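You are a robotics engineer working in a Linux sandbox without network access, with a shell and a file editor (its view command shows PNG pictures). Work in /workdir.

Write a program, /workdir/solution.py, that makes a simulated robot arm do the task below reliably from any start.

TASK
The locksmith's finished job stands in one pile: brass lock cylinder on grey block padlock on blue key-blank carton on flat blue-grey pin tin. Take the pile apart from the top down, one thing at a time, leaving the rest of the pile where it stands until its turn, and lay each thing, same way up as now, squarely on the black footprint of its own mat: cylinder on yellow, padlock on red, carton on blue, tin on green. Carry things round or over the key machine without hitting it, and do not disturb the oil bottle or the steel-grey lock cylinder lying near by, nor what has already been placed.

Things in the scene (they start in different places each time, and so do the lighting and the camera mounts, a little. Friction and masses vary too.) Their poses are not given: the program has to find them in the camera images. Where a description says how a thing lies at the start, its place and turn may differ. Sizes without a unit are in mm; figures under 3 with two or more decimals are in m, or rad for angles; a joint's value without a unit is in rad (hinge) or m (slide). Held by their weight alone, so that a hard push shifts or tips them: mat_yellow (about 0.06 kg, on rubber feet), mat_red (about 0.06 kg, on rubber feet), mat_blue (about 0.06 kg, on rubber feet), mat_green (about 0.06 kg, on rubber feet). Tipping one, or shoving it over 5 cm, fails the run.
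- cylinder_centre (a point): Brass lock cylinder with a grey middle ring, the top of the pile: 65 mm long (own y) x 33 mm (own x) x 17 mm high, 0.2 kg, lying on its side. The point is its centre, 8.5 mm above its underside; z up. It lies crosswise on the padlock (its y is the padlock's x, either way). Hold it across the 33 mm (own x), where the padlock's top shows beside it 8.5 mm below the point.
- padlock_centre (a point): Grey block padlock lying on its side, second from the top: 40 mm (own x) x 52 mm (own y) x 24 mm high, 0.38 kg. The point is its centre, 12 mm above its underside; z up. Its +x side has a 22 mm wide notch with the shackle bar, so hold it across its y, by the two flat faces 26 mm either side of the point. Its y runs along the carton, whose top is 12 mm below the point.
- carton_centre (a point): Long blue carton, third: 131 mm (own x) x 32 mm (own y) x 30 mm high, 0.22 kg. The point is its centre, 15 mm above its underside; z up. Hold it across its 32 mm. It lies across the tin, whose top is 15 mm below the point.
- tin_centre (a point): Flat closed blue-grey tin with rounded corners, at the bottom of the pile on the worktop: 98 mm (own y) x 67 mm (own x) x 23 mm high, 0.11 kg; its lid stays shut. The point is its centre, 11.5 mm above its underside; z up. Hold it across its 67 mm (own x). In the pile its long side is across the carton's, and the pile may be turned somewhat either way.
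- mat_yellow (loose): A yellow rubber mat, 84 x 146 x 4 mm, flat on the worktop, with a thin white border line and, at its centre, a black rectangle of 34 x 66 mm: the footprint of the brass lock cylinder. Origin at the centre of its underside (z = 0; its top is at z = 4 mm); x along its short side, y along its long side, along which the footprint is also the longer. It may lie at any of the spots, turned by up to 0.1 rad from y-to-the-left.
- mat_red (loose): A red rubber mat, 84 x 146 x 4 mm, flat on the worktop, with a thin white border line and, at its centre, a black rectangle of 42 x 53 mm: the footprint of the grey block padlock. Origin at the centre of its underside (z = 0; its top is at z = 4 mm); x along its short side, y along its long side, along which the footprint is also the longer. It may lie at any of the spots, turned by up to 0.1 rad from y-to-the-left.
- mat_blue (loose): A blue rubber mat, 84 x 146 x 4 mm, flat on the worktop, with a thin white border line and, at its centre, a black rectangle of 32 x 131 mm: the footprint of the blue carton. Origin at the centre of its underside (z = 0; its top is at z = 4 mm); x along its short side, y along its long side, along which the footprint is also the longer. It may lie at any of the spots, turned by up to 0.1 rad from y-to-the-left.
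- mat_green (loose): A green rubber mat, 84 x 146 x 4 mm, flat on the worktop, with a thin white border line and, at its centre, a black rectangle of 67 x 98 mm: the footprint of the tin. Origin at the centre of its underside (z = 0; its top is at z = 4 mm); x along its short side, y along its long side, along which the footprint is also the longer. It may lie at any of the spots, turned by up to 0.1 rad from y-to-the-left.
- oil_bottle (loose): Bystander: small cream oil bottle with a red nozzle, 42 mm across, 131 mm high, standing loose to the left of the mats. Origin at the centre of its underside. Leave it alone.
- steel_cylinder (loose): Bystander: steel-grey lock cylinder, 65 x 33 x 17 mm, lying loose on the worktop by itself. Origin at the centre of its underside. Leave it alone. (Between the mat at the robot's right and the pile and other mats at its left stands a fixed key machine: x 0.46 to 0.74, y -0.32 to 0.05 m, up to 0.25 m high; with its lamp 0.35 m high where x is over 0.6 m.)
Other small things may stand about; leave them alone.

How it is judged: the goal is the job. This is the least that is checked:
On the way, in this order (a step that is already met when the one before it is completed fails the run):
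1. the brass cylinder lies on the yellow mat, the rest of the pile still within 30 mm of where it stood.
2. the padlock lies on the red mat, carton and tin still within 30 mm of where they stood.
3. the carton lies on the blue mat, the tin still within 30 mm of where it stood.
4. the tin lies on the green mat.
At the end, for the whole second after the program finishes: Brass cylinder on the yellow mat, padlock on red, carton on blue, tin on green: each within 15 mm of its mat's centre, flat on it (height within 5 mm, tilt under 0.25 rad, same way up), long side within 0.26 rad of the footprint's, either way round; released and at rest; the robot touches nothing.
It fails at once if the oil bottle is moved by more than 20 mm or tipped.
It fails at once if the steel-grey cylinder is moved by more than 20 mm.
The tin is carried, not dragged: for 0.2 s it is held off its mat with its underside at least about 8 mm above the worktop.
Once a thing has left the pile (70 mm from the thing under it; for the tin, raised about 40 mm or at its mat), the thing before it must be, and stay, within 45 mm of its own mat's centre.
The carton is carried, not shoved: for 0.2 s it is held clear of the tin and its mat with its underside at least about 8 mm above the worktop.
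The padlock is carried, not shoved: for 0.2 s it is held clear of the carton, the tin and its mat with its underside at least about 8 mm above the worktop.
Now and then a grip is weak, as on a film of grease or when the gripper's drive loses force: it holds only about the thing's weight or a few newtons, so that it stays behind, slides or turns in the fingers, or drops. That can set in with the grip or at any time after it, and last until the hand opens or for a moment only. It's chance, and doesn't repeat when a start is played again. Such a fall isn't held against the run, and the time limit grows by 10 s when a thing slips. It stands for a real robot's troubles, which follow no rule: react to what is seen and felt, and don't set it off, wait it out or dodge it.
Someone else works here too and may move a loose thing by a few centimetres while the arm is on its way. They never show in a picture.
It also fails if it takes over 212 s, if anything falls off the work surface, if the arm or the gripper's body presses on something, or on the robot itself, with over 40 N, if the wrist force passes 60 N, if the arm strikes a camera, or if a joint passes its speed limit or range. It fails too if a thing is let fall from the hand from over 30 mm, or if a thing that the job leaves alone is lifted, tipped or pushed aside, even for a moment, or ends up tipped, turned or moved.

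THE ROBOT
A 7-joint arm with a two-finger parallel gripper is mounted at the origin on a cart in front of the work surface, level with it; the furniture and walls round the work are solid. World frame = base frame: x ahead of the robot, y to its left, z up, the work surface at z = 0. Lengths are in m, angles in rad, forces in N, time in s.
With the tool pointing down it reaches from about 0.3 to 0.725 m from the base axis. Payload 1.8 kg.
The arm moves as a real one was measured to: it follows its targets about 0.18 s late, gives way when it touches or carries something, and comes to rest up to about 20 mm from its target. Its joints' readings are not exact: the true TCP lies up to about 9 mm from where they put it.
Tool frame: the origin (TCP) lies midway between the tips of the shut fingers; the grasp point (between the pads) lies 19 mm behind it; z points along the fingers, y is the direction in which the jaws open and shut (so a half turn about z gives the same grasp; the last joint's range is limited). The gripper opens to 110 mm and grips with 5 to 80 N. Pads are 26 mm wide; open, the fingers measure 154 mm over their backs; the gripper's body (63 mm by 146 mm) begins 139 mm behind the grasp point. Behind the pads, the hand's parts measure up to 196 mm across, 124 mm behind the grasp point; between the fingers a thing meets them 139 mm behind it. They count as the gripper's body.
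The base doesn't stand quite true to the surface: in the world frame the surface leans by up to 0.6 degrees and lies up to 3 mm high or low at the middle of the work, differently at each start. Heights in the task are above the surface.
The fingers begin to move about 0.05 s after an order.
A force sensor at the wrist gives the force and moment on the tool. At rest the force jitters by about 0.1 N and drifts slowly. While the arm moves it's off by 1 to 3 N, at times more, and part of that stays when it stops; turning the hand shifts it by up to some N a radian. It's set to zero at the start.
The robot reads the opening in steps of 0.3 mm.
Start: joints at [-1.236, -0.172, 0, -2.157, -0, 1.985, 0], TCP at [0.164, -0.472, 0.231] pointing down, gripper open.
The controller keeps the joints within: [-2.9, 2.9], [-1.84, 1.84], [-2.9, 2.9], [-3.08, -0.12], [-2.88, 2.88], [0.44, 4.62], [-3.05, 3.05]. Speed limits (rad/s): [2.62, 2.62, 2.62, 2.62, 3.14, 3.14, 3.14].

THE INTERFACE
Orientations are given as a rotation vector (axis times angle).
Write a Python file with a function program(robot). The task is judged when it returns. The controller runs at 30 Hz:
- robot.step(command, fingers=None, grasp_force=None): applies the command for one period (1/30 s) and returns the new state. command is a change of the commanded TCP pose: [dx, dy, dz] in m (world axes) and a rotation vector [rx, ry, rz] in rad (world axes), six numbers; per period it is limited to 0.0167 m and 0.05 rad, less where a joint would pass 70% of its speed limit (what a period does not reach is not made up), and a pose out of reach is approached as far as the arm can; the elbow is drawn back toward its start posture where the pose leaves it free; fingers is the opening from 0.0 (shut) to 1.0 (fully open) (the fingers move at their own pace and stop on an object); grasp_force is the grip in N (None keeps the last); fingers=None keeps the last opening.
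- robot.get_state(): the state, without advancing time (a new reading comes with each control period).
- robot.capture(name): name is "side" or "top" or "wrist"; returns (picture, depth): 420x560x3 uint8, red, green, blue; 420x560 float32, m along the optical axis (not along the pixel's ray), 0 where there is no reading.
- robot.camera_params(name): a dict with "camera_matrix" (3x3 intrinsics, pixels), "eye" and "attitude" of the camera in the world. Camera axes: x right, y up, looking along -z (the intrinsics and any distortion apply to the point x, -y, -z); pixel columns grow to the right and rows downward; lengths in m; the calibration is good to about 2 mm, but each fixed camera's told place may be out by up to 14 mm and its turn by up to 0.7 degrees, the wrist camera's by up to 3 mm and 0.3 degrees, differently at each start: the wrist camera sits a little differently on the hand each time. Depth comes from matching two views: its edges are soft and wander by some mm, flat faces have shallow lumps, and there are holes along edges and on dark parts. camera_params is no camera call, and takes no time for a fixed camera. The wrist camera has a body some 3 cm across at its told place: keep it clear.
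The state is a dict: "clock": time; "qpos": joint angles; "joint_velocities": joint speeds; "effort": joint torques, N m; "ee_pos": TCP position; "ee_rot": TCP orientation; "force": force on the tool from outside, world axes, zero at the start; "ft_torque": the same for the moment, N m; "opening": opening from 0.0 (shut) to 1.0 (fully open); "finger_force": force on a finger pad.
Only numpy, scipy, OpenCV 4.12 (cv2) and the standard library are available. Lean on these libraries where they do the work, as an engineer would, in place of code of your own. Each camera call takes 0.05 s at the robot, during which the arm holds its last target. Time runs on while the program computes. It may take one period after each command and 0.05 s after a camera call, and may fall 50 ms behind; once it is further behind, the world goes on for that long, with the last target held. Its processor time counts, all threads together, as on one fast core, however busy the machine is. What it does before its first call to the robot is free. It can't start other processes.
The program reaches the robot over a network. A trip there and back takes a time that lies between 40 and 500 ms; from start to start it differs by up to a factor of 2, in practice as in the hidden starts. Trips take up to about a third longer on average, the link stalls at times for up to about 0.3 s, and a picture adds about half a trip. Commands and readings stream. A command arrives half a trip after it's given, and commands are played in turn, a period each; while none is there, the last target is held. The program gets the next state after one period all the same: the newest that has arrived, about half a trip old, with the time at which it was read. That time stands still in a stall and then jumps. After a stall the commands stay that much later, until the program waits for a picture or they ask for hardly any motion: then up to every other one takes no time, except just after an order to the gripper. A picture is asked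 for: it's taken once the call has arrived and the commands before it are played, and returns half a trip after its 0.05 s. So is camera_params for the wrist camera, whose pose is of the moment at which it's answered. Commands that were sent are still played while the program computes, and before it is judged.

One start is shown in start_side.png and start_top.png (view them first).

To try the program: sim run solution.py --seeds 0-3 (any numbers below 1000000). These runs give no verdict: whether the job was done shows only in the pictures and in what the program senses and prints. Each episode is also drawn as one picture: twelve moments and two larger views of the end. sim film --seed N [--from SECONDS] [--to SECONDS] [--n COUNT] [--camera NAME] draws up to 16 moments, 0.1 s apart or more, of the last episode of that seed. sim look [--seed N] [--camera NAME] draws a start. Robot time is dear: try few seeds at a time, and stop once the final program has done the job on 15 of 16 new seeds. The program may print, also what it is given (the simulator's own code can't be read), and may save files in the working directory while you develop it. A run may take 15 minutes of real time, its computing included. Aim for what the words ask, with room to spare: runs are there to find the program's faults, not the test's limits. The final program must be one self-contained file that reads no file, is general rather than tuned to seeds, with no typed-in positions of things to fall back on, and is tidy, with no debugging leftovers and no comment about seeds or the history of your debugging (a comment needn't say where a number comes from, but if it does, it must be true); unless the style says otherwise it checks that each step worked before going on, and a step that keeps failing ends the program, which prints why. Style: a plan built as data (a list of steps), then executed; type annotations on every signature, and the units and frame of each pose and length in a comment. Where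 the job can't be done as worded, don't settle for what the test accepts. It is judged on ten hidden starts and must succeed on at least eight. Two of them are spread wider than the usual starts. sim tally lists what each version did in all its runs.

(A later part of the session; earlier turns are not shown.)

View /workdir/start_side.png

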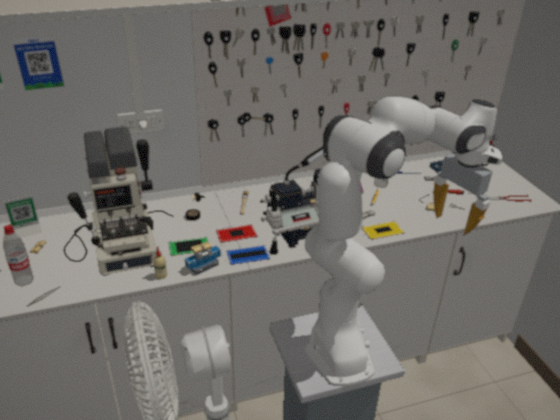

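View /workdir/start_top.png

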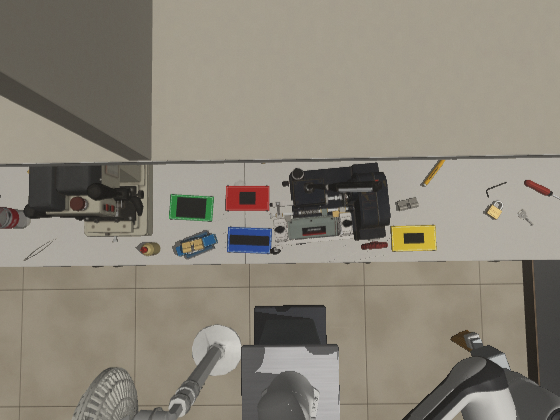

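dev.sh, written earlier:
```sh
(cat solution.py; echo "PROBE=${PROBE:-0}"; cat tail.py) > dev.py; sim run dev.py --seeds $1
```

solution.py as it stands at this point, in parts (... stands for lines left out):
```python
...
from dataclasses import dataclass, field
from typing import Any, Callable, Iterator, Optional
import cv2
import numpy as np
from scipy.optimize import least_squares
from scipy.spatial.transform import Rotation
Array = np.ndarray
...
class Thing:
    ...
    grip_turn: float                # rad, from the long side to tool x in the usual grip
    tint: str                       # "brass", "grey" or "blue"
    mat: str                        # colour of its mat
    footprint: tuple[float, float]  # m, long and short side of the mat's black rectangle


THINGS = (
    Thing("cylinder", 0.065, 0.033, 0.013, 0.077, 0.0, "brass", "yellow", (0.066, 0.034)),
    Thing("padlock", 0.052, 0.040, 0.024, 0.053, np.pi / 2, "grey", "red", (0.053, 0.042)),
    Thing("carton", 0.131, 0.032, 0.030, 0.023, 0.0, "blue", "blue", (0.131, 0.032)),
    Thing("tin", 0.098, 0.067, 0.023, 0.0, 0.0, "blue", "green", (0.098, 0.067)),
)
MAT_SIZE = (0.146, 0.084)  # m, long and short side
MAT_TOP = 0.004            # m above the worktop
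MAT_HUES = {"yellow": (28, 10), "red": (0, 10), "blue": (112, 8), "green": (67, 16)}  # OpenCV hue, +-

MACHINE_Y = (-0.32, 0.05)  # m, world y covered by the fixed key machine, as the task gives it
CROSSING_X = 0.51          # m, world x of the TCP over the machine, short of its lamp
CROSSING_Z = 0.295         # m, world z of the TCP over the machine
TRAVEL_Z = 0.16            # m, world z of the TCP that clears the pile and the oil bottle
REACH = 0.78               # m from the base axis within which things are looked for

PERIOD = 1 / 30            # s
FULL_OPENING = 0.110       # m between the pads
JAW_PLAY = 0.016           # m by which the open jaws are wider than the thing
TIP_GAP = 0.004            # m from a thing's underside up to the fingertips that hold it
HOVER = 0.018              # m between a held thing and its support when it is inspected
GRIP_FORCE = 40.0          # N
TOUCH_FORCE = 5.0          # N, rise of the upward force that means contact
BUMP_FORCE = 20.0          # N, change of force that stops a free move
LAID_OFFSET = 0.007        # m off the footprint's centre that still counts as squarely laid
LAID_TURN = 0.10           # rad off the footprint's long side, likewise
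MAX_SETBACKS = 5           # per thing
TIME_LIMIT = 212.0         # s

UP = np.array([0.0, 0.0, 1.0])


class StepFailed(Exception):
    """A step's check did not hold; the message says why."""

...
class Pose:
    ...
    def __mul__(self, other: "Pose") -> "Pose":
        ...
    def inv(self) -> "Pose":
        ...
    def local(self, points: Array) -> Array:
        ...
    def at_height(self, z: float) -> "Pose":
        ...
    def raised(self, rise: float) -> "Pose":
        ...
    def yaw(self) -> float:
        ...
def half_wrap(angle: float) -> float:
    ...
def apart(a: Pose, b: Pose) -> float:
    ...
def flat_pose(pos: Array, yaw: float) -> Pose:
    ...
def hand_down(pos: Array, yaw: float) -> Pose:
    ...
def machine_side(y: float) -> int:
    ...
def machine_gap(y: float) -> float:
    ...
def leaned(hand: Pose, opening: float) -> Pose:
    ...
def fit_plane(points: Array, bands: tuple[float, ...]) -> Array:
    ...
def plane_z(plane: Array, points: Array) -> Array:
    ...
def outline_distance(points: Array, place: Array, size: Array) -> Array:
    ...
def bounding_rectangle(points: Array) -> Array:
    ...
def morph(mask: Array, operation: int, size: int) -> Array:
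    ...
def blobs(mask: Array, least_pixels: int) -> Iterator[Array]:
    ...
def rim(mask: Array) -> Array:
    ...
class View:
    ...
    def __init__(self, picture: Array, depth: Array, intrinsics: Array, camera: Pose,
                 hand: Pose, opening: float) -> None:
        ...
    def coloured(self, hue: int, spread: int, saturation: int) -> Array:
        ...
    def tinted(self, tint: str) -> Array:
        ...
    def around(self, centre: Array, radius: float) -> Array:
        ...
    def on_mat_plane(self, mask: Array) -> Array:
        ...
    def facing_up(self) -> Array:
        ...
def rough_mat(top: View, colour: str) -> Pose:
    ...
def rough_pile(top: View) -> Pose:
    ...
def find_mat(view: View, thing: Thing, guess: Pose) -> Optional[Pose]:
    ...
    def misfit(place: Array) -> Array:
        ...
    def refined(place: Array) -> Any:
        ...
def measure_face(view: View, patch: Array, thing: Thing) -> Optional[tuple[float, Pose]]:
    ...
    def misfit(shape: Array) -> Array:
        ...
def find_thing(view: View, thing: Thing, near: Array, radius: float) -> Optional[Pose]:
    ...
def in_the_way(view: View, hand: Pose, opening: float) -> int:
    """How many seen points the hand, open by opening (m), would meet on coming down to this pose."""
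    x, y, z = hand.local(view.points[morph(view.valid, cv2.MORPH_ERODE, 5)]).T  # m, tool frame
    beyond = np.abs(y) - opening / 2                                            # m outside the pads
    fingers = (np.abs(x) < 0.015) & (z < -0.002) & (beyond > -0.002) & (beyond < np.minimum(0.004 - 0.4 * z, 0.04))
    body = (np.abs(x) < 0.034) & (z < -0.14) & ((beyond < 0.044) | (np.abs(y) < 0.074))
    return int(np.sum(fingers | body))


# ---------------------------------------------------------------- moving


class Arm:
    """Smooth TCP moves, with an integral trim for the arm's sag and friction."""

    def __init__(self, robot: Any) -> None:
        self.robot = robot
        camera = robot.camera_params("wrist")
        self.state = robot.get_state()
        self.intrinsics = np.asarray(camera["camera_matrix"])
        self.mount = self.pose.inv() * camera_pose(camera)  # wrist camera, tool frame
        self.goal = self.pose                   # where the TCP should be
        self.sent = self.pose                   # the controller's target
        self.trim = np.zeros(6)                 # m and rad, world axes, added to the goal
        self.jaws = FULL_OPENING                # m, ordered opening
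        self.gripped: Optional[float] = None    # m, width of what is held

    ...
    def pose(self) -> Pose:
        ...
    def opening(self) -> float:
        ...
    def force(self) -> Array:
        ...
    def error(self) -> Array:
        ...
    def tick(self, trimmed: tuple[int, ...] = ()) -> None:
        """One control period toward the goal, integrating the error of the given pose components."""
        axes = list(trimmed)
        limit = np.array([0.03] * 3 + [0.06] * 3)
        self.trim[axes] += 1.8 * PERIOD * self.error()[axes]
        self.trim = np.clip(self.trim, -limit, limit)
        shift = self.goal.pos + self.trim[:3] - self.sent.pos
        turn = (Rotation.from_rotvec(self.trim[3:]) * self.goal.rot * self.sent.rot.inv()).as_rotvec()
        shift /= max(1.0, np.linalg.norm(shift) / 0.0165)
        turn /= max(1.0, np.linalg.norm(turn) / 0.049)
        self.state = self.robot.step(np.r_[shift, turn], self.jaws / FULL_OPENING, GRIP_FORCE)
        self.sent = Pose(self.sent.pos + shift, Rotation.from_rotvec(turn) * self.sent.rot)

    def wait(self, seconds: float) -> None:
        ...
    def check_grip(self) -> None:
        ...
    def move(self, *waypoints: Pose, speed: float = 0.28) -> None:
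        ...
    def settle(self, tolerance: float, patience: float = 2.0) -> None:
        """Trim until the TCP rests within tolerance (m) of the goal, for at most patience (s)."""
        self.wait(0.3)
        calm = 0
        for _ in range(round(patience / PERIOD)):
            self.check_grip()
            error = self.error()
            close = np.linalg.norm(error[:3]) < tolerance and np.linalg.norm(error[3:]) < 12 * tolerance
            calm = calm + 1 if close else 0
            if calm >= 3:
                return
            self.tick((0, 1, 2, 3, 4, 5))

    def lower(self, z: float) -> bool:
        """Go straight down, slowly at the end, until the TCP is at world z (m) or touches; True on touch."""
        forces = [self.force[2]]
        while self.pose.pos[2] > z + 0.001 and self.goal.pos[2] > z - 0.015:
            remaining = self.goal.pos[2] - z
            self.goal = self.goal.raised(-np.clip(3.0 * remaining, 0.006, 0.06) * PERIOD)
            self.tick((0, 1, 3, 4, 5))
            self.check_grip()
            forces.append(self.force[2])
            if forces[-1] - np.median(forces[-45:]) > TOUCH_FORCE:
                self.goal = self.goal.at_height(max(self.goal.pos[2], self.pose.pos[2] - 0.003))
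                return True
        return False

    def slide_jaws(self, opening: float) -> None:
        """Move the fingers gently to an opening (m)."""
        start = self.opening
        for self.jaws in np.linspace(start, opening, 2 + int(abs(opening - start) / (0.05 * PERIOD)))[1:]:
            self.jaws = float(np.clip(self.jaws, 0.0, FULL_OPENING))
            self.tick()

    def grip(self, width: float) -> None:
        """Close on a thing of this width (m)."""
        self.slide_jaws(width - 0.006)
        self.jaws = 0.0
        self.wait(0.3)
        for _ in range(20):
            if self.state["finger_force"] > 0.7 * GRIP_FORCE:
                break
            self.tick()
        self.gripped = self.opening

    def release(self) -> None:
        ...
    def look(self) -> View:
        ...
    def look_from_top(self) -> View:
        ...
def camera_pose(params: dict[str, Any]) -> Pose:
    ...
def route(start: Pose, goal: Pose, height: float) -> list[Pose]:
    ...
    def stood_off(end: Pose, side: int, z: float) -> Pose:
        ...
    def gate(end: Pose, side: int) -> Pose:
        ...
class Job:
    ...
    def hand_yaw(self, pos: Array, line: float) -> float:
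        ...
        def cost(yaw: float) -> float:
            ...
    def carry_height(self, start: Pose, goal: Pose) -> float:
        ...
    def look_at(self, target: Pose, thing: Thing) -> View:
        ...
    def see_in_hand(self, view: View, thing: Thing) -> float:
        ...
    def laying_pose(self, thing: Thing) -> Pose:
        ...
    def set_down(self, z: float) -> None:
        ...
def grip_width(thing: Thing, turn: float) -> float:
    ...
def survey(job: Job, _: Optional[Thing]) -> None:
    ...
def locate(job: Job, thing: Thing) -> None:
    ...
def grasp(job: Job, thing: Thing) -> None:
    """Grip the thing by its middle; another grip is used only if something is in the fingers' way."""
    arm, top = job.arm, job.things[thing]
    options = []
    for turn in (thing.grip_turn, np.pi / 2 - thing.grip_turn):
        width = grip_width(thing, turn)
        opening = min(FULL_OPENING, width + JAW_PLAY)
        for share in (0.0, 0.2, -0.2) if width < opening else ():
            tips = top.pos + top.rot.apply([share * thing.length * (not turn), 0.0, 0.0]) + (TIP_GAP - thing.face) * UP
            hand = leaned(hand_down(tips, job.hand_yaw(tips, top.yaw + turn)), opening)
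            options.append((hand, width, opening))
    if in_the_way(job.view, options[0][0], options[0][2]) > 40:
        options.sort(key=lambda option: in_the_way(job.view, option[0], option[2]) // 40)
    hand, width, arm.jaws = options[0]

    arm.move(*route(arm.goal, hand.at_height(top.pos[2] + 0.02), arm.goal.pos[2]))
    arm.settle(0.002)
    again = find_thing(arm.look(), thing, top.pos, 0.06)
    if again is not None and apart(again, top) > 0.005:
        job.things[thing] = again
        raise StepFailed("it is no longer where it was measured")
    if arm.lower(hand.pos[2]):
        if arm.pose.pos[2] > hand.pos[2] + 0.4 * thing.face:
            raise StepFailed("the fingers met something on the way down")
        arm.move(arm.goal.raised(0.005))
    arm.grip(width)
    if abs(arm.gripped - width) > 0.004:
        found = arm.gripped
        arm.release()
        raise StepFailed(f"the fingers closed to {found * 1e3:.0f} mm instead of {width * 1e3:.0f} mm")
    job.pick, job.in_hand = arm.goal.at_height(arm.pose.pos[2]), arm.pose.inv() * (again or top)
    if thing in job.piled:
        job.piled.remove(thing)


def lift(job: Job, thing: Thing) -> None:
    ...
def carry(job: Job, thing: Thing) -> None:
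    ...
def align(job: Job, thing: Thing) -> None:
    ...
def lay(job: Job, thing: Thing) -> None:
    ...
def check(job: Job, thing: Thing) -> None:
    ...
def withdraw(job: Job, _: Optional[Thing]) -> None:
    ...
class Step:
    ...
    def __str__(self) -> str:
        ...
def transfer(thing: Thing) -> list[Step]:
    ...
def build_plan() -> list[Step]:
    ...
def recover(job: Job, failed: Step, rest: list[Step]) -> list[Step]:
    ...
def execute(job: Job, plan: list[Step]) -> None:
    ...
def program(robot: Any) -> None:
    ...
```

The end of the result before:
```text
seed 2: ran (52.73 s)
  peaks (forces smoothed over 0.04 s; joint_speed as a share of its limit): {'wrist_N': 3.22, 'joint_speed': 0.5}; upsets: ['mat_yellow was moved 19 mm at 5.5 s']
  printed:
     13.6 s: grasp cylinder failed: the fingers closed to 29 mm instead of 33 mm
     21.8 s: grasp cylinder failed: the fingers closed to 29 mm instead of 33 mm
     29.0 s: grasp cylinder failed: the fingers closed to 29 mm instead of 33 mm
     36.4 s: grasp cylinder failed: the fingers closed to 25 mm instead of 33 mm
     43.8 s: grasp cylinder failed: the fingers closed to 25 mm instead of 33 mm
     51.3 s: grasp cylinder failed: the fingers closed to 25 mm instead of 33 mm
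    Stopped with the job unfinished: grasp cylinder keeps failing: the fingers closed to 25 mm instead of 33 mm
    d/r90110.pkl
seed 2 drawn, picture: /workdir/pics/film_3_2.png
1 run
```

```bash
cd /workdir; cat > lib.py <<'E'
from solution import *
import pickle,sys
np.set_printoptions(precision=4,suppress=True,linewidth=220)
def P(s): return Pose(np.array(s['ee_pos']),Rotation.from_rotvec(s['ee_rot']))
class Run:
    def __init__(r,n): r.log,r.shots,r.marks,r.cams,r.s0=pickle.load(open(f'd/r{n}.pkl','rb'));r.mount=P(r.s0).inv()*camera_pose(r.cams['wrist'])
    def st(r,k): return r.log[min(r.shots[k][2],len(r.log)-1)][2]
    def mark(r,k): return [m for m in r.marks if m[2]<=r.shots[k][2]][-1][:2]
    def view(r,k):
        n,(im,d),i=r.shots[k];s=r.st(k)
        return View(im,d,r.cams[n]['camera_matrix'],P(s)*r.mount if n=='wrist' else camera_pose(r.cams[n]),P(s),s['opening']*.11)
    def sheet(r,ks=None,crop=np.s_[100:400,150:450],n=6):
        ims=[]
        for k in ks or range(1,len(r.shots)):
            im=r.shots[k][1][0][crop][...,::-1].copy();cv2.putText(im,f"{k} {r.st(k)['clock']:.1f} {' '.join(map(str,r.mark(k)))}",(3,14),0,.5,(0,0,255),1);ims.append(im)
        ims+=[ims[0]*0]*(-len(ims)%n);cv2.imwrite('m.png',np.vstack([np.hstack(ims[i:i+n]) for i in range(0,len(ims),n)]))
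    def trace(r,a,b,e=2):
        for c,f,s in r.log[::e]:
            if a<s['clock']<b:print('%.2f'%s['clock'],(s['ee_pos']*1e3).round(1),P(s).rot.apply(UP)[:2].round(3),s['force'].round(1),'cmd %.1f open %.1f ff %.1f'%(f*110,s['opening']*110,s['finger_force']))
def f(p): return None if p is None else (p.pos,round(half_wrap(p.yaw-np.pi/2),3),p.rot.apply(UP)[:2])
E
python3 -c "
from lib import *
r=Run(90110);r.sheet();r.trace(8,13.8)
for k in range(1,len(r.shots)):
  v=r.view(k);print(k,v.hand.pos,f(find_thing(v,THINGS[0],v.hand.pos,.1)))"
```

View /workdir/m.png

```text
8.07 [522.1 139.4 110.3] [-0.014  0.006] [-0.6  0.5  0.4] cmd 49.0 open 48.9 ff 0.0
8.13 [522.7 139.6 110.4] [-0.013  0.006] [-0.5  0.3  0.3] cmd 49.0 open 48.9 ff 0.0
8.19 [523.2 139.8 110.6] [-0.011  0.007] [-0.3  0.1  0.1] cmd 49.0 open 48.9 ff 0.0
8.27 [523.8 140.  110.7] [-0.009  0.007] [-0.8  0.3 -0.2] cmd 49.0 open 48.9 ff 0.0
8.33 [524.3 140.1 110.8] [-0.008  0.007] [-0.5  0.2 -0.1] cmd 49.0 open 48.9 ff 0.0
8.39 [524.7 140.2 110.9] [-0.007  0.007] [-0.3  0.2 -0.2] cmd 49.0 open 48.9 ff 0.0
8.47 [525.2 140.2 111. ] [-0.005  0.007] [ 0.1 -0.1 -0.1] cmd 49.0 open 48.9 ff 0.0
8.53 [525.5 140.1 111.1] [-0.004  0.006] [-0.2  0.2 -0. ] cmd 49.0 open 48.9 ff 0.0
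8.60 [525.9 140.  111.1] [-0.003  0.006] [-0.3  0.  -0.4] cmd 49.0 open 48.9 ff 0.0
8.65 [526.1 139.8 111.1] [-0.002  0.005] [-0.3 -0.1 -0.1] cmd 49.0 open 48.9 ff 0.0
8.73 [526.3 139.5 111.1] [-0.001  0.004] [-0.2 -0.  -0.5] cmd 49.0 open 48.9 ff 0.0
8.79 [526.4 139.3 111. ] [-0.001  0.003] [-0.3 -0.1  0. ] cmd 49.0 open 48.9 ff 0.0
8.86 [526.4 139.1 110.8] [-0.001  0.003] [-0.5 -0.  -0. ] cmd 49.0 open 48.9 ff 0.0
8.93 [526.4 138.8 110.7] [-0.     0.002] [-0.3  0.1 -0.3] cmd 49.0 open 48.9 ff 0.0
8.98 [526.4 138.7 110.5] [-0.     0.001] [-0.3  0.1 -0.1] cmd 49.0 open 48.9 ff 0.0
9.06 [526.3 138.4 110.4] [-0.     0.001] [-0.3  0.1  0.1] cmd 49.0 open 48.9 ff 0.0
9.13 [526.2 138.3 110.2] [-0.  0.] [-0.4  0.  -0.3] cmd 49.0 open 48.9 ff 0.0
9.20 [526.1 138.2 110.1] [-0. -0.] [-0.4  0.2 -0.3] cmd 49.0 open 48.9 ff 0.0
9.27 [526.  138.1 110. ] [-0.001 -0.   ] [-0.4  0.  -0.2] cmd 49.0 open 48.9 ff 0.0
9.33 [525.9 138.  109.9] [-0.001 -0.001] [-0.4  0.  -0.2] cmd 49.0 open 48.9 ff 0.0
9.40 [525.9 138.  109.8] [-0.001 -0.001] [-0.5  0.2 -0.1] cmd 49.0 open 48.9 ff 0.0
9.47 [525.8 137.9 109.8] [-0.001 -0.001] [-0.5  0.1 -0. ] cmd 49.0 open 48.9 ff 0.0
9.53 [525.8 137.9 109.8] [-0.001 -0.001] [-0.6 -0.1 -0.1] cmd 49.0 open 48.9 ff 0.0
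9.60 [525.8 137.9 109.7] [-0.001 -0.001] [-0.5 -0.1 -0.1] cmd 49.0 open 48.9 ff 0.0
9.67 [525.8 137.9 109.7] [-0.001 -0.001] [-0.5  0.2  0.1] cmd 49.0 open 48.9 ff 0.0
9.73 [525.8 137.8 109.8] [-0.001 -0.001] [-0.6 -0.1  0. ] cmd 49.0 open 48.9 ff 0.0
9.79 [525.8 137.8 109.8] [-0.001 -0.002] [-0.6  0.   0. ] cmd 49.0 open 48.9 ff 0.0
9.87 [525.8 137.7 110. ] [-0.    -0.002] [-0.6  0.2 -0.1] cmd 49.0 open 48.9 ff 0.0
9.93 [525.7 137.7 110.1] [-0.    -0.002] [-0.6 -0.1 -0.3] cmd 49.0 open 48.9 ff 0.0
10.24 [525.6 137.5 110.6] [ 0.001 -0.002] [-0.5 -0.  -0.1] cmd 49.0 open 48.9 ff 0.0
10.32 [525.5 137.5 110.6] [ 0.001 -0.002] [-0.4  0.1 -0.5] cmd 49.0 open 48.9 ff 0.0
10.38 [525.5 137.5 110.6] [ 0.001 -0.002] [-0.6  0.1 -0.2] cmd 49.0 open 48.9 ff 0.0
10.45 [525.5 137.5 110.6] [ 0.001 -0.002] [-0.5  0.1 -0.3] cmd 49.0 open 48.9 ff 0.0
10.52 [525.5 137.4 110.4] [ 0.001 -0.002] [-0.2  0.3 -0. ] cmd 49.0 open 48.9 ff 0.0
10.57 [525.4 137.4 109.7] [ 0.002 -0.002] [-0.2  0.3 -0.1] cmd 49.0 open 48.9 ff 0.0
10.64 [525.  137.2 108.1] [ 0.003 -0.002] [ 0.2  0.4 -0.3] cmd 49.0 open 48.9 ff 0.0
10.72 [524.1 136.9 105.5] [ 0.004 -0.001] [0.1 1.  0.2] cmd 49.0 open 48.9 ff 0.0
10.78 [522.9 136.6 102.9] [ 0.005 -0.001] [-0.6 -0.   0.1] cmd 49.0 open 48.9 ff 0.0
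10.84 [521.9 136.3 100.6] [ 0.005 -0.001] [-0.9 -0.5 -0.2] cmd 49.0 open 48.9 ff 0.0
10.91 [521.1 136.1  98.2] [ 0.005 -0.001] [-0.5 -0.2  0.2] cmd 49.0 open 48.9 ff 0.0
10.97 [520.5 136.   96. ] [ 0.004 -0.001] [-0.4  0.3  0.3] cmd 49.0 open 48.9 ff 0.0
11.04 [520.3 136.   94.2] [ 0.004 -0.001] [-0.5  0.1 -0. ] cmd 49.0 open 48.9 ff 0.0
11.11 [520.3 136.1  92.7] [ 0.004 -0.001] [-1.   0.4  0.3] cmd 49.0 open 48.9 ff 0.0
11.18 [520.5 136.1  91.4] [ 0.003 -0.001] [-0.3  0.2  0. ] cmd 49.0 open 48.9 ff 0.0
11.25 [520.6 136.2  90.4] [ 0.003 -0.001] [-0.9  0.2  0. ] cmd 49.0 open 48.9 ff 0.0
11.31 [520.7 136.2  89.7] [ 0.003 -0.001] [-0.6  0.1  0.4] cmd 49.0 open 48.9 ff 0.0
11.38 [520.8 136.2  88.9] [ 0.002 -0.002] [-0.6 -0.3 -0.1] cmd 49.0 open 48.9 ff 0.0
11.45 [520.8 136.3  88.3] [ 0.002 -0.002] [-0.6  0.1  0.2] cmd 49.0 open 48.9 ff 0.0
11.52 [520.9 136.3  87.8] [ 0.002 -0.002] [-0.4 -0.  -0.2] cmd 49.0 open 48.9 ff 0.0
11.58 [520.9 136.3  87.3] [ 0.002 -0.002] [-0.4  0.1 -0.5] cmd 49.0 open 48.9 ff 0.0
11.65 [521.  136.3  86.8] [ 0.002 -0.002] [-0.5  0.  -0.1] cmd 49.0 open 48.9 ff 0.0
11.72 [521.1 136.3  86.3] [ 0.002 -0.002] [-0.2  0.2  0.2] cmd 49.0 open 48.9 ff 0.0
11.77 [521.1 136.4  86. ] [ 0.002 -0.002] [-0.3  0.3  0.3] cmd 49.0 open 48.9 ff 0.0
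11.84 [521.3 136.4  85.4] [ 0.002 -0.002] [-0.2 -0.   0.2] cmd 49.0 open 48.9 ff 0.0
11.92 [521.5 136.5  84.9] [ 0.001 -0.002] [-0.4  0.2  0.4] cmd 49.0 open 48.9 ff 0.0
11.98 [521.9 136.5  84.5] [ 0.001 -0.002] [-0.5  0.3  0.4] cmd 49.0 open 48.9 ff 0.0
12.05 [522.3 136.7  84.2] [ 0.001 -0.002] [-0.2  0.   0.1] cmd 49.0 open 48.9 ff 0.0
12.12 [522.7 136.8  83.8] [ 0.001 -0.002] [-0.3  0.2 -0.4] cmd 49.0 open 48.9 ff 0.0
12.18 [523.1 136.9  83.5] [ 0.001 -0.002] [-0.3  0.4 -0.3] cmd 49.0 open 48.9 ff 0.0
12.25 [523.6 137.   83. ] [ 0.001 -0.002] [-0.1  0.1 -0.2] cmd 47.3 open 48.9 ff 0.0
12.32 [524.  137.1  82.6] [ 0.001 -0.002] [-0.3  0.1  0.1] cmd 44.2 open 48.9 ff 0.0
12.38 [524.4 137.2  82.3] [ 0.001 -0.002] [-0.3  0.3 -0. ] cmd 41.1 open 48.9 ff 0.0
12.45 [524.7 137.2  81.8] [ 0.001 -0.002] [-0.3  0.1  0.1] cmd 37.9 open 47.4 ff 0.0
12.52 [524.9 137.3  81.4] [ 0.    -0.002] [-0.2 -0.2 -0.2] cmd 34.8 open 44.6 ff 0.0
12.58 [525.1 137.3  81.1] [ 0.    -0.002] [-0.4 -0.  -0.3] cmd 31.7 open 41.6 ff 0.0
12.65 [525.1 137.3  80.9] [ 0.    -0.002] [-0.9 -0.   0.2] cmd 28.6 open 38.5 ff 0.1
12.72 [525.  137.4  80.9] [-0.    -0.002] [-0.8  0.   0.5] cmd 0.0 open 35.5 ff 0.2
12.78 [525.  137.5  80.9] [ 0.    -0.002] [-0.9  0.2  0.3] cmd 0.0 open 32.4 ff 0.3
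12.85 [525.1 137.5  80.9] [ 0.    -0.002] [-0.7  0.2 -0.1] cmd 0.0 open 29.3 ff 21.7
12.91 [525.2 137.5  80.9] [ 0.    -0.002] [-0.9  0.2  0.1] cmd 0.0 open 28.7 ff 40.0
12.98 [525.2 137.5  80.9] [ 0.    -0.003] [-1.  0.  0.] cmd 0.0 open 28.7 ff 40.0
13.05 [525.2 137.5  80.9] [ 0.    -0.003] [-0.9  0.1  0.1] cmd 31.9 open 28.7 ff 40.0
13.12 [525.2 137.5  80.9] [ 0.    -0.003] [-1.   0.1  0. ] cmd 35.1 open 28.7 ff 40.0
13.18 [525.2 137.5  80.9] [ 0.    -0.003] [-0.9  0.   0. ] cmd 38.3 open 29.0 ff 30.0
13.25 [525.2 137.5  80.9] [ 0.    -0.003] [-1.   0.1  0.4] cmd 41.5 open 31.8 ff 1.1
13.31 [525.2 137.4  81. ] [ 0.    -0.003] [-0.7  0.2  0. ] cmd 44.7 open 34.2 ff 0.0
13.38 [525.3 137.3  81. ] [ 0.001 -0.003] [-0.7 -0.1 -0. ] cmd 44.7 open 37.6 ff 0.0
13.44 [525.4 137.3  81. ] [ 0.001 -0.003] [-0.7 -0.1  0. ] cmd 44.7 open 40.3 ff 0.0
13.52 [525.4 137.2  81.1] [ 0.001 -0.003] [-0.8 -0.   0.1] cmd 44.7 open 43.7 ff 0.0
13.58 [525.4 137.2  81.1] [ 0.001 -0.003] [-0.8 -0.1  0. ] cmd 44.7 open 44.3 ff 0.0
13.65 [525.4 137.2  81.1] [ 0.001 -0.003] [-0.7  0.   0.1] cmd 44.7 open 44.6 ff 0.0
13.72 [525.4 137.2  81.1] [ 0.001 -0.003] [-0.6 -0.1  0.1] cmd 44.7 open 44.6 ff 0.0
13.78 [525.4 137.2  81.1] [ 0.001 -0.003] [-0.6  0.   0. ] cmd 44.7 open 44.6 ff 0.0
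1 [0.5269 0.1563 0.1347] (array([0.5246, 0.1379, 0.0914]), -0.068, array([ 0.2885, -0.0158]))
2 [0.5256 0.1375 0.1106] (array([0.5231, 0.1389, 0.0915]), -0.074, array([ 0.2918, -0.0132]))
3 [0.5271 0.1367 0.1383] (array([0.5276, 0.1378, 0.0914]), -0.074, array([ 0.2796, -0.0141]))
4 [0.5288 0.1386 0.1103] (array([0.5275, 0.1385, 0.0915]), -0.074, array([ 0.2829, -0.0162]))
5 [0.5273 0.138  0.136 ] (array([0.5292, 0.1375, 0.0917]), -0.08, array([ 0.2856, -0.0132]))
6 [0.5299 0.1381 0.1124] (array([0.5291, 0.1383, 0.0915]), -0.073, array([ 0.2857, -0.0123]))
7 [0.5288 0.1378 0.1381] (array([0.5308, 0.1375, 0.0916]), -0.076, array([ 0.2828, -0.0132]))
8 [0.5314 0.1383 0.1117] (array([0.5304, 0.1388, 0.0912]), -0.084, array([ 0.285 , -0.0152]))
9 [0.5288 0.1374 0.1395] (array([0.5326, 0.1376, 0.0915]), -0.07, array([ 0.278 , -0.0139]))
10 [0.5335 0.1381 0.1108] (array([0.5322, 0.1384, 0.0916]), -0.072, array([ 0.2892, -0.014 ]))
11 [0.532  0.1369 0.1374] (array([0.5345, 0.1377, 0.0917]), -0.063, array([ 0.2816, -0.0133]))
12 [0.5353 0.1377 0.1116] (array([0.5344, 0.1381, 0.0915]), -0.056, array([ 0.2873, -0.0071]))
```

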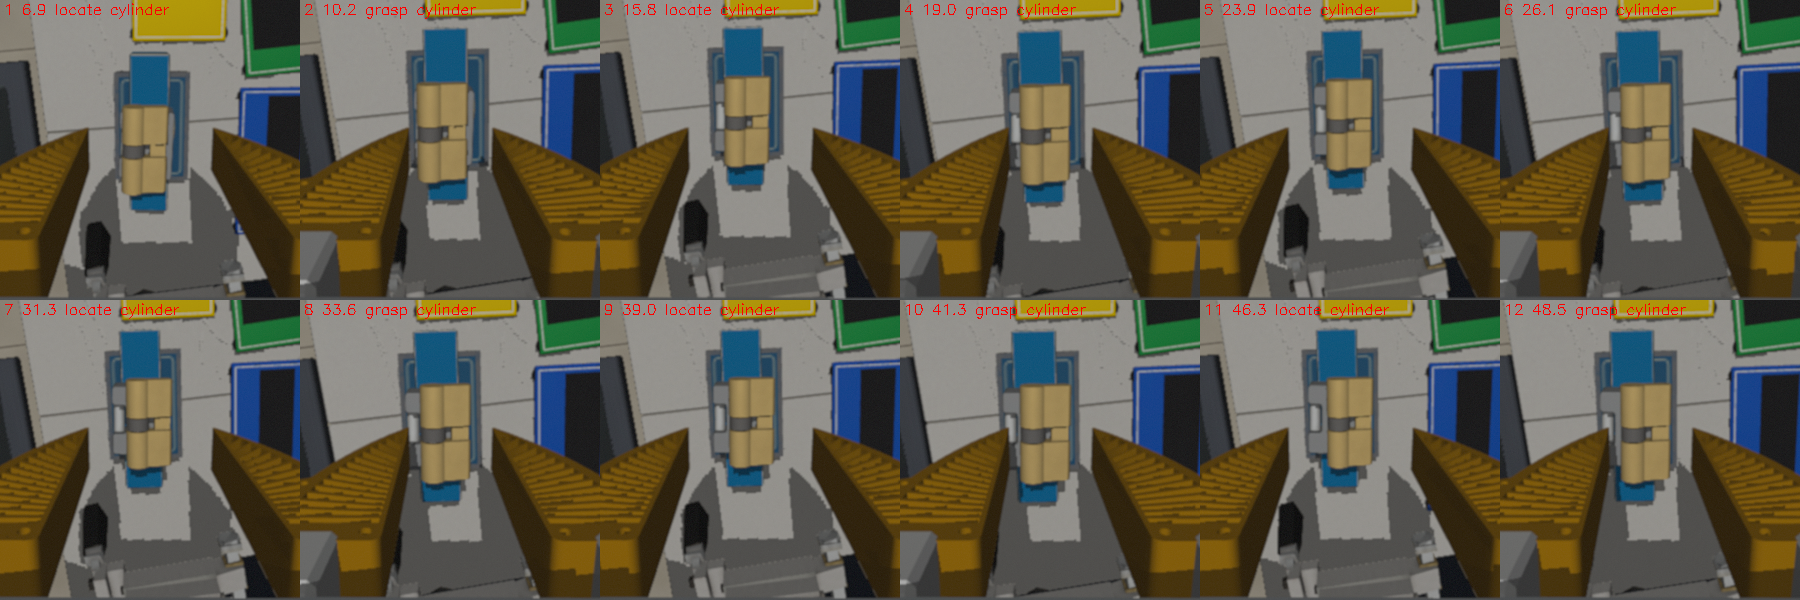

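```bash
cd /workdir; python3 -c "
from lib import *
r=Run(90110)
for t in (21.8,29,36.4,51.3): r.trace(t-1.05,t-.3,1);print()"; sim film --seed 2 --from 35 --to 36.2 --n 4 --camera wrist
```

```text
20.76 [527.7 138.6  81.3] [-0.     0.002] [-0.5  0.3 -0. ] cmd 31.7 open 42.5 ff 0.0
20.79 [527.7 138.6  81.2] [-0.     0.002] [-0.5  0.4 -0.2] cmd 30.1 open 41.0 ff 0.0
20.82 [527.7 138.5  81.2] [-0.     0.002] [-0.6  0.3 -0.1] cmd 28.6 open 39.7 ff 0.0
20.86 [527.7 138.5  81.1] [-0.     0.002] [-0.6  0.  -0.2] cmd 27.0 open 37.9 ff 0.0
20.88 [527.7 138.5  81.1] [-0.     0.002] [-0.6  0.1 -0.1] cmd 0.0 open 36.7 ff 0.0
20.92 [527.7 138.5  81.1] [-0.     0.002] [-1.2  0.2  0.2] cmd 0.0 open 35.1 ff 0.3
20.96 [527.6 138.6  81. ] [-0.     0.002] [-0.5  0.1  0. ] cmd 0.0 open 33.3 ff 0.1
20.99 [527.5 138.6  81. ] [-0.001  0.002] [-0.7  0.2  0.1] cmd 0.0 open 31.8 ff 1.1
21.02 [527.5 138.6  81. ] [-0.001  0.002] [-0.6  0.5  0.4] cmd 0.0 open 30.3 ff 8.4
21.06 [527.6 138.6  81. ] [-0.     0.002] [-0.4  0.4  0.3] cmd 0.0 open 28.7 ff 32.9
21.09 [527.6 138.6  81. ] [-0.     0.002] [-0.8  0.6  0.1] cmd 0.0 open 28.7 ff 40.0
21.12 [527.6 138.6  81. ] [-0.     0.002] [-0.8  0.3  0.3] cmd 0.0 open 28.7 ff 40.0
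21.16 [527.6 138.6  81. ] [-0.     0.002] [-0.7  0.4  0.2] cmd 0.0 open 28.7 ff 40.0
21.19 [527.6 138.6  81. ] [-0.     0.002] [-0.8  0.4  0.2] cmd 30.3 open 28.7 ff 40.0
21.23 [527.6 138.6  81. ] [-0.     0.002] [-0.9  0.3  0.2] cmd 31.9 open 28.7 ff 40.0
21.25 [527.6 138.6  81. ] [-0.     0.002] [-0.7  0.3  0.2] cmd 33.5 open 28.7 ff 40.0
21.29 [527.6 138.6  81. ] [-0.     0.002] [-0.7  0.4  0.3] cmd 35.1 open 28.7 ff 40.0
21.32 [527.6 138.6  81. ] [-0.     0.002] [-0.8  0.3  0.3] cmd 36.7 open 28.7 ff 40.0
21.36 [527.6 138.6  81. ] [-0.     0.002] [-0.9  0.4  0.4] cmd 38.3 open 28.7 ff 40.0
21.39 [527.6 138.6  81. ] [-0.     0.002] [-0.9  0.4  0.2] cmd 39.9 open 29.6 ff 15.3
21.42 [527.6 138.6  81. ] [-0.     0.002] [-0.7  0.4  0.2] cmd 41.5 open 30.6 ff 4.0
21.46 [527.6 138.6  81. ] [-0.     0.002] [-0.6  0.3  0.1] cmd 43.1 open 32.1 ff 0.4
21.49 [527.6 138.6  81. ] [-0.     0.002] [-0.4  0.4 -0.2] cmd 44.7 open 33.6 ff 0.0

27.98 [529.1 138.1  81.7] [-0.     0.002] [-0.3  0.3  0.1] cmd 33.3 open 43.7 ff 0.0
28.01 [529.1 138.1  81.6] [-0.001  0.002] [-0.3  0.3  0. ] cmd 31.7 open 42.2 ff 0.0
28.05 [529.1 138.1  81.5] [-0.001  0.002] [-0.5  0.2 -0.2] cmd 30.1 open 40.0 ff 0.0
28.08 [529.1 138.1  81.5] [-0.001  0.002] [-0.4  0.4  0. ] cmd 28.6 open 38.5 ff 0.0
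28.12 [529.1 138.1  81.4] [-0.001  0.002] [-0.4  0.3 -0.1] cmd 27.0 open 37.0 ff 0.0
28.15 [529.1 138.1  81.4] [-0.001  0.002] [-0.5  0.3  0. ] cmd 0.0 open 35.5 ff 0.1
28.18 [529.  138.1  81.4] [-0.001  0.002] [-0.9  0.2  0.3] cmd 0.0 open 33.9 ff 0.2
28.22 [529.  138.2  81.3] [-0.001  0.002] [-0.6  0.1  0.1] cmd 0.0 open 32.4 ff 0.3
28.25 [528.9 138.2  81.3] [-0.001  0.002] [-0.4  0.   0.3] cmd 0.0 open 30.9 ff 3.5
28.28 [529.  138.2  81.3] [-0.001  0.002] [-0.6  0.   0.3] cmd 0.0 open 29.3 ff 21.6
28.32 [529.  138.2  81.3] [-0.001  0.002] [-0.7  0.2  0.3] cmd 0.0 open 28.7 ff 40.0
28.35 [529.  138.2  81.3] [-0.001  0.002] [-0.6  0.2  0.6] cmd 0.0 open 28.7 ff 40.0
28.36 [529.  138.2  81.3] [-0.001  0.002] [-0.8  0.2  0.4] cmd 0.0 open 28.7 ff 40.0
28.36 [529.  138.2  81.3] [-0.001  0.002] [-0.8  0.2  0.4] cmd 0.0 open 28.7 ff 40.0
28.45 [529.4 138.2  81.4] [0.    0.002] [ 0.2 -0.1  2.2] cmd 30.3 open 24.4 ff 40.3
28.48 [529.7 138.2  81.6] [0.001 0.003] [-0.5  0.4  3.1] cmd 31.9 open 23.5 ff 40.9
28.52 [529.8 138.2  81.6] [0.001 0.003] [-1.   0.1  2.9] cmd 33.5 open 23.5 ff 40.9
28.55 [529.8 138.2  81.6] [0.001 0.003] [-1.  -0.   3.2] cmd 35.1 open 23.2 ff 40.9
28.58 [529.8 138.2  81.6] [0.001 0.003] [-1.  -0.2  3. ] cmd 36.7 open 23.2 ff 40.9
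28.61 [529.8 138.2  81.6] [0.001 0.003] [-1.  -0.1  3. ] cmd 38.3 open 23.2 ff 40.9
28.65 [529.8 138.2  81.6] [0.001 0.003] [-0.9 -0.2  3. ] cmd 39.9 open 23.2 ff 40.9
28.68 [529.8 138.2  81.6] [0.002 0.003] [ 0.6  0.3 -0.4] cmd 41.5 open 26.0 ff 15.7

35.37 [530.7 138.3  81.6] [-0.     0.002] [-0.5  0.2 -0.1] cmd 34.8 open 47.7 ff 0.0
35.41 [530.7 138.2  81.4] [-0.     0.002] [-0.5  0.3 -0. ] cmd 33.3 open 46.1 ff 0.0
35.44 [530.7 138.2  81.2] [-0.     0.002] [-0.5  0.3  0.1] cmd 31.7 open 44.6 ff 0.0
35.48 [530.7 138.2  81.1] [-0.     0.002] [-0.6  0.1 -0.1] cmd 30.1 open 43.1 ff 0.0
35.50 [530.6 138.2  81. ] [-0.     0.002] [-0.5  0.2 -0.1] cmd 28.6 open 42.2 ff 0.0
35.54 [530.6 138.2  80.9] [-0.     0.002] [-0.5  0.2 -0.1] cmd 27.0 open 40.0 ff 0.0
35.58 [530.6 138.2  80.9] [-0.001  0.002] [-0.5  0.  -0.1] cmd 0.0 open 38.5 ff 0.0
35.61 [530.6 138.2  80.9] [-0.001  0.002] [-0.4 -0.  -0.1] cmd 0.0 open 37.0 ff 0.0
35.63 [530.6 138.2  80.9] [-0.     0.002] [-0.5  0.1 -0.1] cmd 0.0 open 35.8 ff 0.1
35.66 [530.6 138.2  80.9] [-0.001  0.002] [-1.1  0.3 -0. ] cmd 0.0 open 34.8 ff 0.3
35.71 [530.5 138.2  80.8] [-0.001  0.002] [-0.6  0.3 -0.2] cmd 0.0 open 32.4 ff 0.3
35.73 [530.5 138.2  80.8] [-0.001  0.002] [-0.5  0.2 -0. ] cmd 0.0 open 31.2 ff 2.2
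35.77 [530.5 138.2  80.8] [-0.001  0.002] [-0.4  0.3  0.1] cmd 0.0 open 29.6 ff 8.1
35.81 [530.6 138.2  80.8] [-0.001  0.002] [-0.2 -0.1  0.9] cmd 0.0 open 26.9 ff 35.7
35.83 [530.6 138.2  80.8] [-0.     0.002] [-0.5  0.2  1.1] cmd 0.0 open 25.4 ff 40.1
35.87 [530.7 138.2  80.8] [-0.     0.002] [-0.4  0.3  1. ] cmd 27.0 open 25.4 ff 40.0
35.90 [530.7 138.2  80.8] [-0.     0.002] [-0.6  0.1  1. ] cmd 28.6 open 25.4 ff 40.0
35.93 [530.7 138.2  80.8] [-0.     0.002] [-0.5  0.2  1. ] cmd 30.2 open 25.4 ff 40.0
35.98 [530.7 138.2  80.8] [-0.     0.002] [-0.6  0.2  0.9] cmd 31.8 open 25.4 ff 40.0
36.01 [530.7 138.2  80.8] [-0.     0.002] [-0.5  0.2  1. ] cmd 33.4 open 25.4 ff 40.0
36.04 [530.7 138.2  80.8] [-0.     0.002] [-0.6  0.2  1. ] cmd 35.0 open 25.4 ff 40.0
36.08 [530.7 138.2  80.8] [-0.     0.002] [-0.6  0.2  1. ] cmd 36.6 open 25.4 ff 40.0

50.27 [534.6 137.6  81.7] [ 0. -0.] [-0.5  0.2  0.1] cmd 33.3 open 43.1 ff 0.0
50.30 [534.6 137.6  81.6] [-0. -0.] [-0.5  0.4  0. ] cmd 31.7 open 41.6 ff 0.0
50.33 [534.6 137.6  81.6] [-0. -0.] [-0.6  0.5  0.1] cmd 30.1 open 40.6 ff 0.0
50.36 [534.6 137.6  81.5] [-0. -0.] [-0.6  0.5  0.1] cmd 28.6 open 39.1 ff 0.0
50.40 [534.6 137.6  81.5] [-0. -0.] [-0.5  0.4  0. ] cmd 27.0 open 37.0 ff 0.0
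50.43 [534.6 137.6  81.5] [-0. -0.] [-0.8  0.5  0.5] cmd 0.0 open 35.5 ff 0.3
50.47 [534.5 137.6  81.5] [-0. -0.] [-0.6  0.7  0.2] cmd 0.0 open 33.9 ff 0.1
50.50 [534.4 137.6  81.4] [-0. -0.] [-1.   0.6  0.1] cmd 0.0 open 32.4 ff 0.3
50.53 [534.4 137.6  81.4] [-0. -0.] [-0.7  0.5  0.6] cmd 0.0 open 30.9 ff 3.2
50.57 [534.4 137.6  81.4] [-0. -0.] [-0.5  0.5  0.7] cmd 0.0 open 29.3 ff 10.2
50.60 [534.5 137.6  81.4] [-0. -0.] [-0.3  0.4  0.9] cmd 0.0 open 26.9 ff 34.9
50.62 [534.5 137.6  81.4] [ 0. -0.] [-0.7  0.2  1. ] cmd 0.0 open 25.4 ff 40.1
50.67 [534.6 137.5  81.4] [ 0. -0.] [-1.   0.1  1.2] cmd 0.0 open 25.1 ff 40.9
50.70 [534.6 137.5  81.4] [ 0. -0.] [-0.3 -0.2  0.9] cmd 0.0 open 24.8 ff 41.9
50.73 [534.7 137.5  81.4] [ 0. -0.] [-0.4  0.1  0.4] cmd 26.4 open 24.4 ff 41.9
50.77 [534.7 137.5  81.4] [ 0. -0.] [-0.5  0.3  0.4] cmd 28.0 open 24.4 ff 42.0
50.80 [534.7 137.5  81.4] [ 0. -0.] [-0.4  0.4  0.5] cmd 29.6 open 24.4 ff 42.0
50.83 [534.7 137.5  81.4] [ 0. -0.] [-0.5  0.4  0.5] cmd 31.2 open 24.4 ff 42.0
50.87 [534.7 137.5  81.4] [ 0. -0.] [-0.5  0.3  0.5] cmd 32.8 open 24.4 ff 42.0
50.90 [534.7 137.5  81.4] [ 0. -0.] [-0.4  0.6  0.3] cmd 34.4 open 25.4 ff 32.2
50.92 [534.7 137.5  81.4] [ 0. -0.] [-0.6  0.7  0.2] cmd 36.0 open 25.7 ff 31.4
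50.97 [534.7 137.5  81.4] [ 0. -0.] [-0.5  0.5 -0.2] cmd 37.6 open 28.1 ff 15.6

picture: /workdir/pics/part_0_2.png
```

View /workdir/pics/part_0_2.png

```bash
cd /workdir; python3 -c "
from lib import *
r=Run(90110)
for k in (2,12):
  v=r.view(k);p=find_thing(v,THINGS[0],v.hand.pos,.1);L=flat_pose(p.pos,half_wrap(p.yaw)).local(v.points)
  for y in np.arange(-.026,.03,.002):
    m=v.valid&(abs(L[...,1]-y)<.001)&(abs(abs(L[...,0])-.018)<.006)&(v.height>.06)
    if m.any():print(round(y*1e3),round(np.median(v.points[m][:,2])*1e3,1),end=' | ')
  print()"
```

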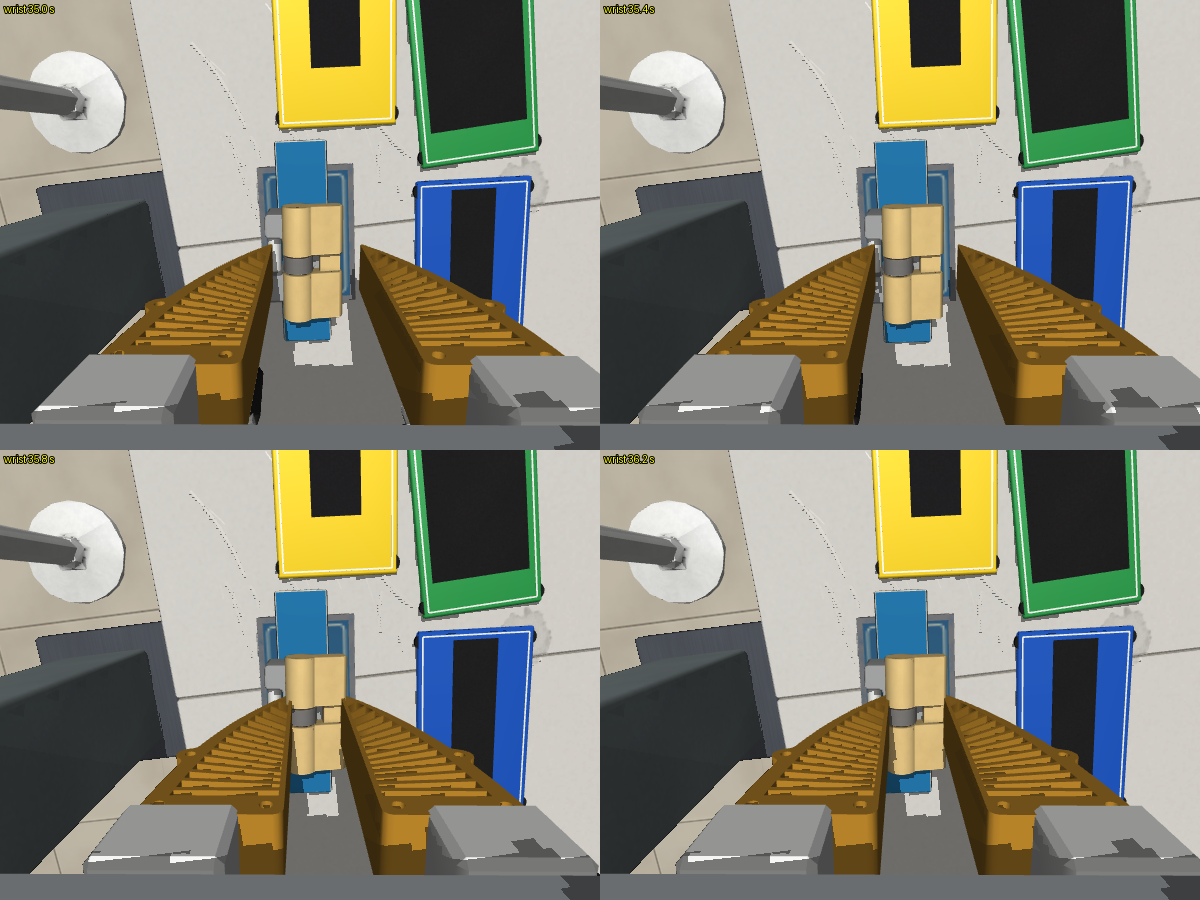

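```text
-22 67.0 | -20 76.4 | -18 79.1 | -16 84.1 | -14 88.0 | -12 88.9 | -10 89.2 | -8 89.5 | -6 89.8 | -4 89.9 | -2 90.2 | 0 90.5 | 2 91.5 | 4 93.5 | 6 94.7 | 8 95.3 | 10 95.4 | 12 95.0 | 14 94.2 | 16 92.2 | 18 85.6 | 20 72.4 | 22 96.0 | 24 64.1 | 
-26 109.1 | -18 72.4 | -16 84.5 | -14 88.0 | -12 88.7 | -10 89.1 | -8 89.3 | -6 89.5 | -4 89.9 | -2 90.0 | 0 90.5 | 2 91.8 | 4 93.8 | 6 94.6 | 8 95.1 | 10 95.1 | 12 94.4 | 14 93.4 | 16 90.4 | 18 79.0 | 20 78.0 | 22 77.9 | 24 78.2 | 26 77.5 | 28 77.6 |
```

```bash
cd /workdir; cat > ed.py <<'E'
def ed(*pairs):
    s=open('solution.py').read()
    for a,b in zip(pairs[::2],pairs[1::2]):
        assert s.count(a)==1,(s.count(a),a)
        s=s.replace(a,b)
    open('solution.py','w').write(s)
E
python3 - <<'E'
from ed import ed
ed('''    tint: str   ''','''    grip_force: float               # N
    tint: str   ''',
'0.077, 0.0, "brass"','0.077, 0.0, 18.0, "brass"','np.pi / 2, "grey"','np.pi / 2, 30.0, "grey"','0.023, 0.0, "blue", "blue"','0.023, 0.0, 30.0, "blue", "blue"','0.0, 0.0, "blue", "green"','0.0, 0.0, 25.0, "blue", "green"',
'GRIP_FORCE = 40.0          # N\n','PAD_GIVE = 0.010           # m by which the soft pads may make a grip read narrow\n',
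'JAW_PLAY = 0.016','JAW_PLAY = 0.018','TIP_GAP = 0.004','TIP_GAP = 0.003',
'TIME_LIMIT = 212.0         # s\n','',
'self.jaws / FULL_OPENING, GRIP_FORCE)','self.jaws / FULL_OPENING, self.grip_force)',
'''        self.gripped: Optional''','''        self.grip_force = 20.0                  # N
        self.gripped: Optional''',
'''        self.jaws = FULL_OPENING                # m, ordered''','''        self.last_error = np.zeros(6)           # m and rad, world axes
        self.jaws = FULL_OPENING                # m, ordered''',
'''        self.trim[axes] += 1.8 * PERIOD * self.error()[axes]
        self.trim = np.clip(self.trim, -limit, limit)
''','''        error = self.error()
        self.trim[axes] += (2.6 * PERIOD * error + 0.45 * (error - self.last_error))[axes]
        self.trim, self.last_error = np.clip(self.trim, -limit, limit), error
''',
'integrating the error of the given','trimming the given','with an integral trim','with a PI trim',
'''        while self.pose.pos[2] > z + 0.001 and self.goal.pos[2] > z - 0.015:
            remaining = self.goal.pos[2] - z
            self.goal = self.goal.raised(-np.clip(3.0 * remaining, 0.006, 0.06) * PERIOD)
''','''        while (remaining := self.pose.pos[2] - z) > 0.002 and self.goal.pos[2] > z - 0.02:
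            off_line = np.linalg.norm(self.error()[:2]) > 0.001 + 0.2 * remaining
            speed = 0.002 if off_line else np.clip(1.3 * remaining, 0.007, 0.05)  # m/s
            self.goal = self.goal.raised(-speed * PERIOD)
''',
'''    def grip(self, width: float) -> None:
        """Close on a thing of this width (m)."""
''','''    def grip(self, width: float, force: float) -> None:
        """Close on a thing of this width (m) with this force (N)."""
        self.grip_force = force
''','0.7 * GRIP_FORCE','0.7 * force',
'''    arm.grip(width)
    if abs(arm.gripped - width) > 0.004:''','''    arm.grip(width, thing.grip_force)
    if not width - PAD_GIVE < arm.gripped < width + 0.002:''')
E
PROBE=1 bash dev.sh 2
```

```text
seed 2: ran (127.66 s, 0.12 s of it while the program computed)
  peaks (forces smoothed over 0.04 s; joint_speed as a share of its limit): {'wrist_N': 19.13, 'joint_speed': 0.53}; upsets: ['mat_yellow was moved 19 mm at 5.5 s']
  printed:
     22.8 s: the cylinder lies 3.2 mm and 0.027 rad off its footprint, +0.7 mm in height
     54.0 s: the padlock lies 2.4 mm and 0.010 rad off its footprint, +0.8 mm in height
     79.2 s: the carton lies 3.9 mm and 0.000 rad off its footprint, +1.4 mm in height
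    103.0 s: the tin lies 0.7 mm and 0.005 rad off its footprint, +1.5 mm in height
    104.8 s: the carton lies 4.4 mm and 0.002 rad off its footprint, +1.5 mm in height
    110.7 s: the padlock lies 1.8 mm and 0.011 rad off its footprint, +0.8 mm in height
    116.4 s: the cylinder lies 5.0 mm and 0.005 rad off its footprint, +1.0 mm in height
    probe mm -0.1
    All four things lie on their mats.
    d/r90110.pkl
seed 2 drawn, picture: /workdir/pics/film_4_2.png
1 run
```

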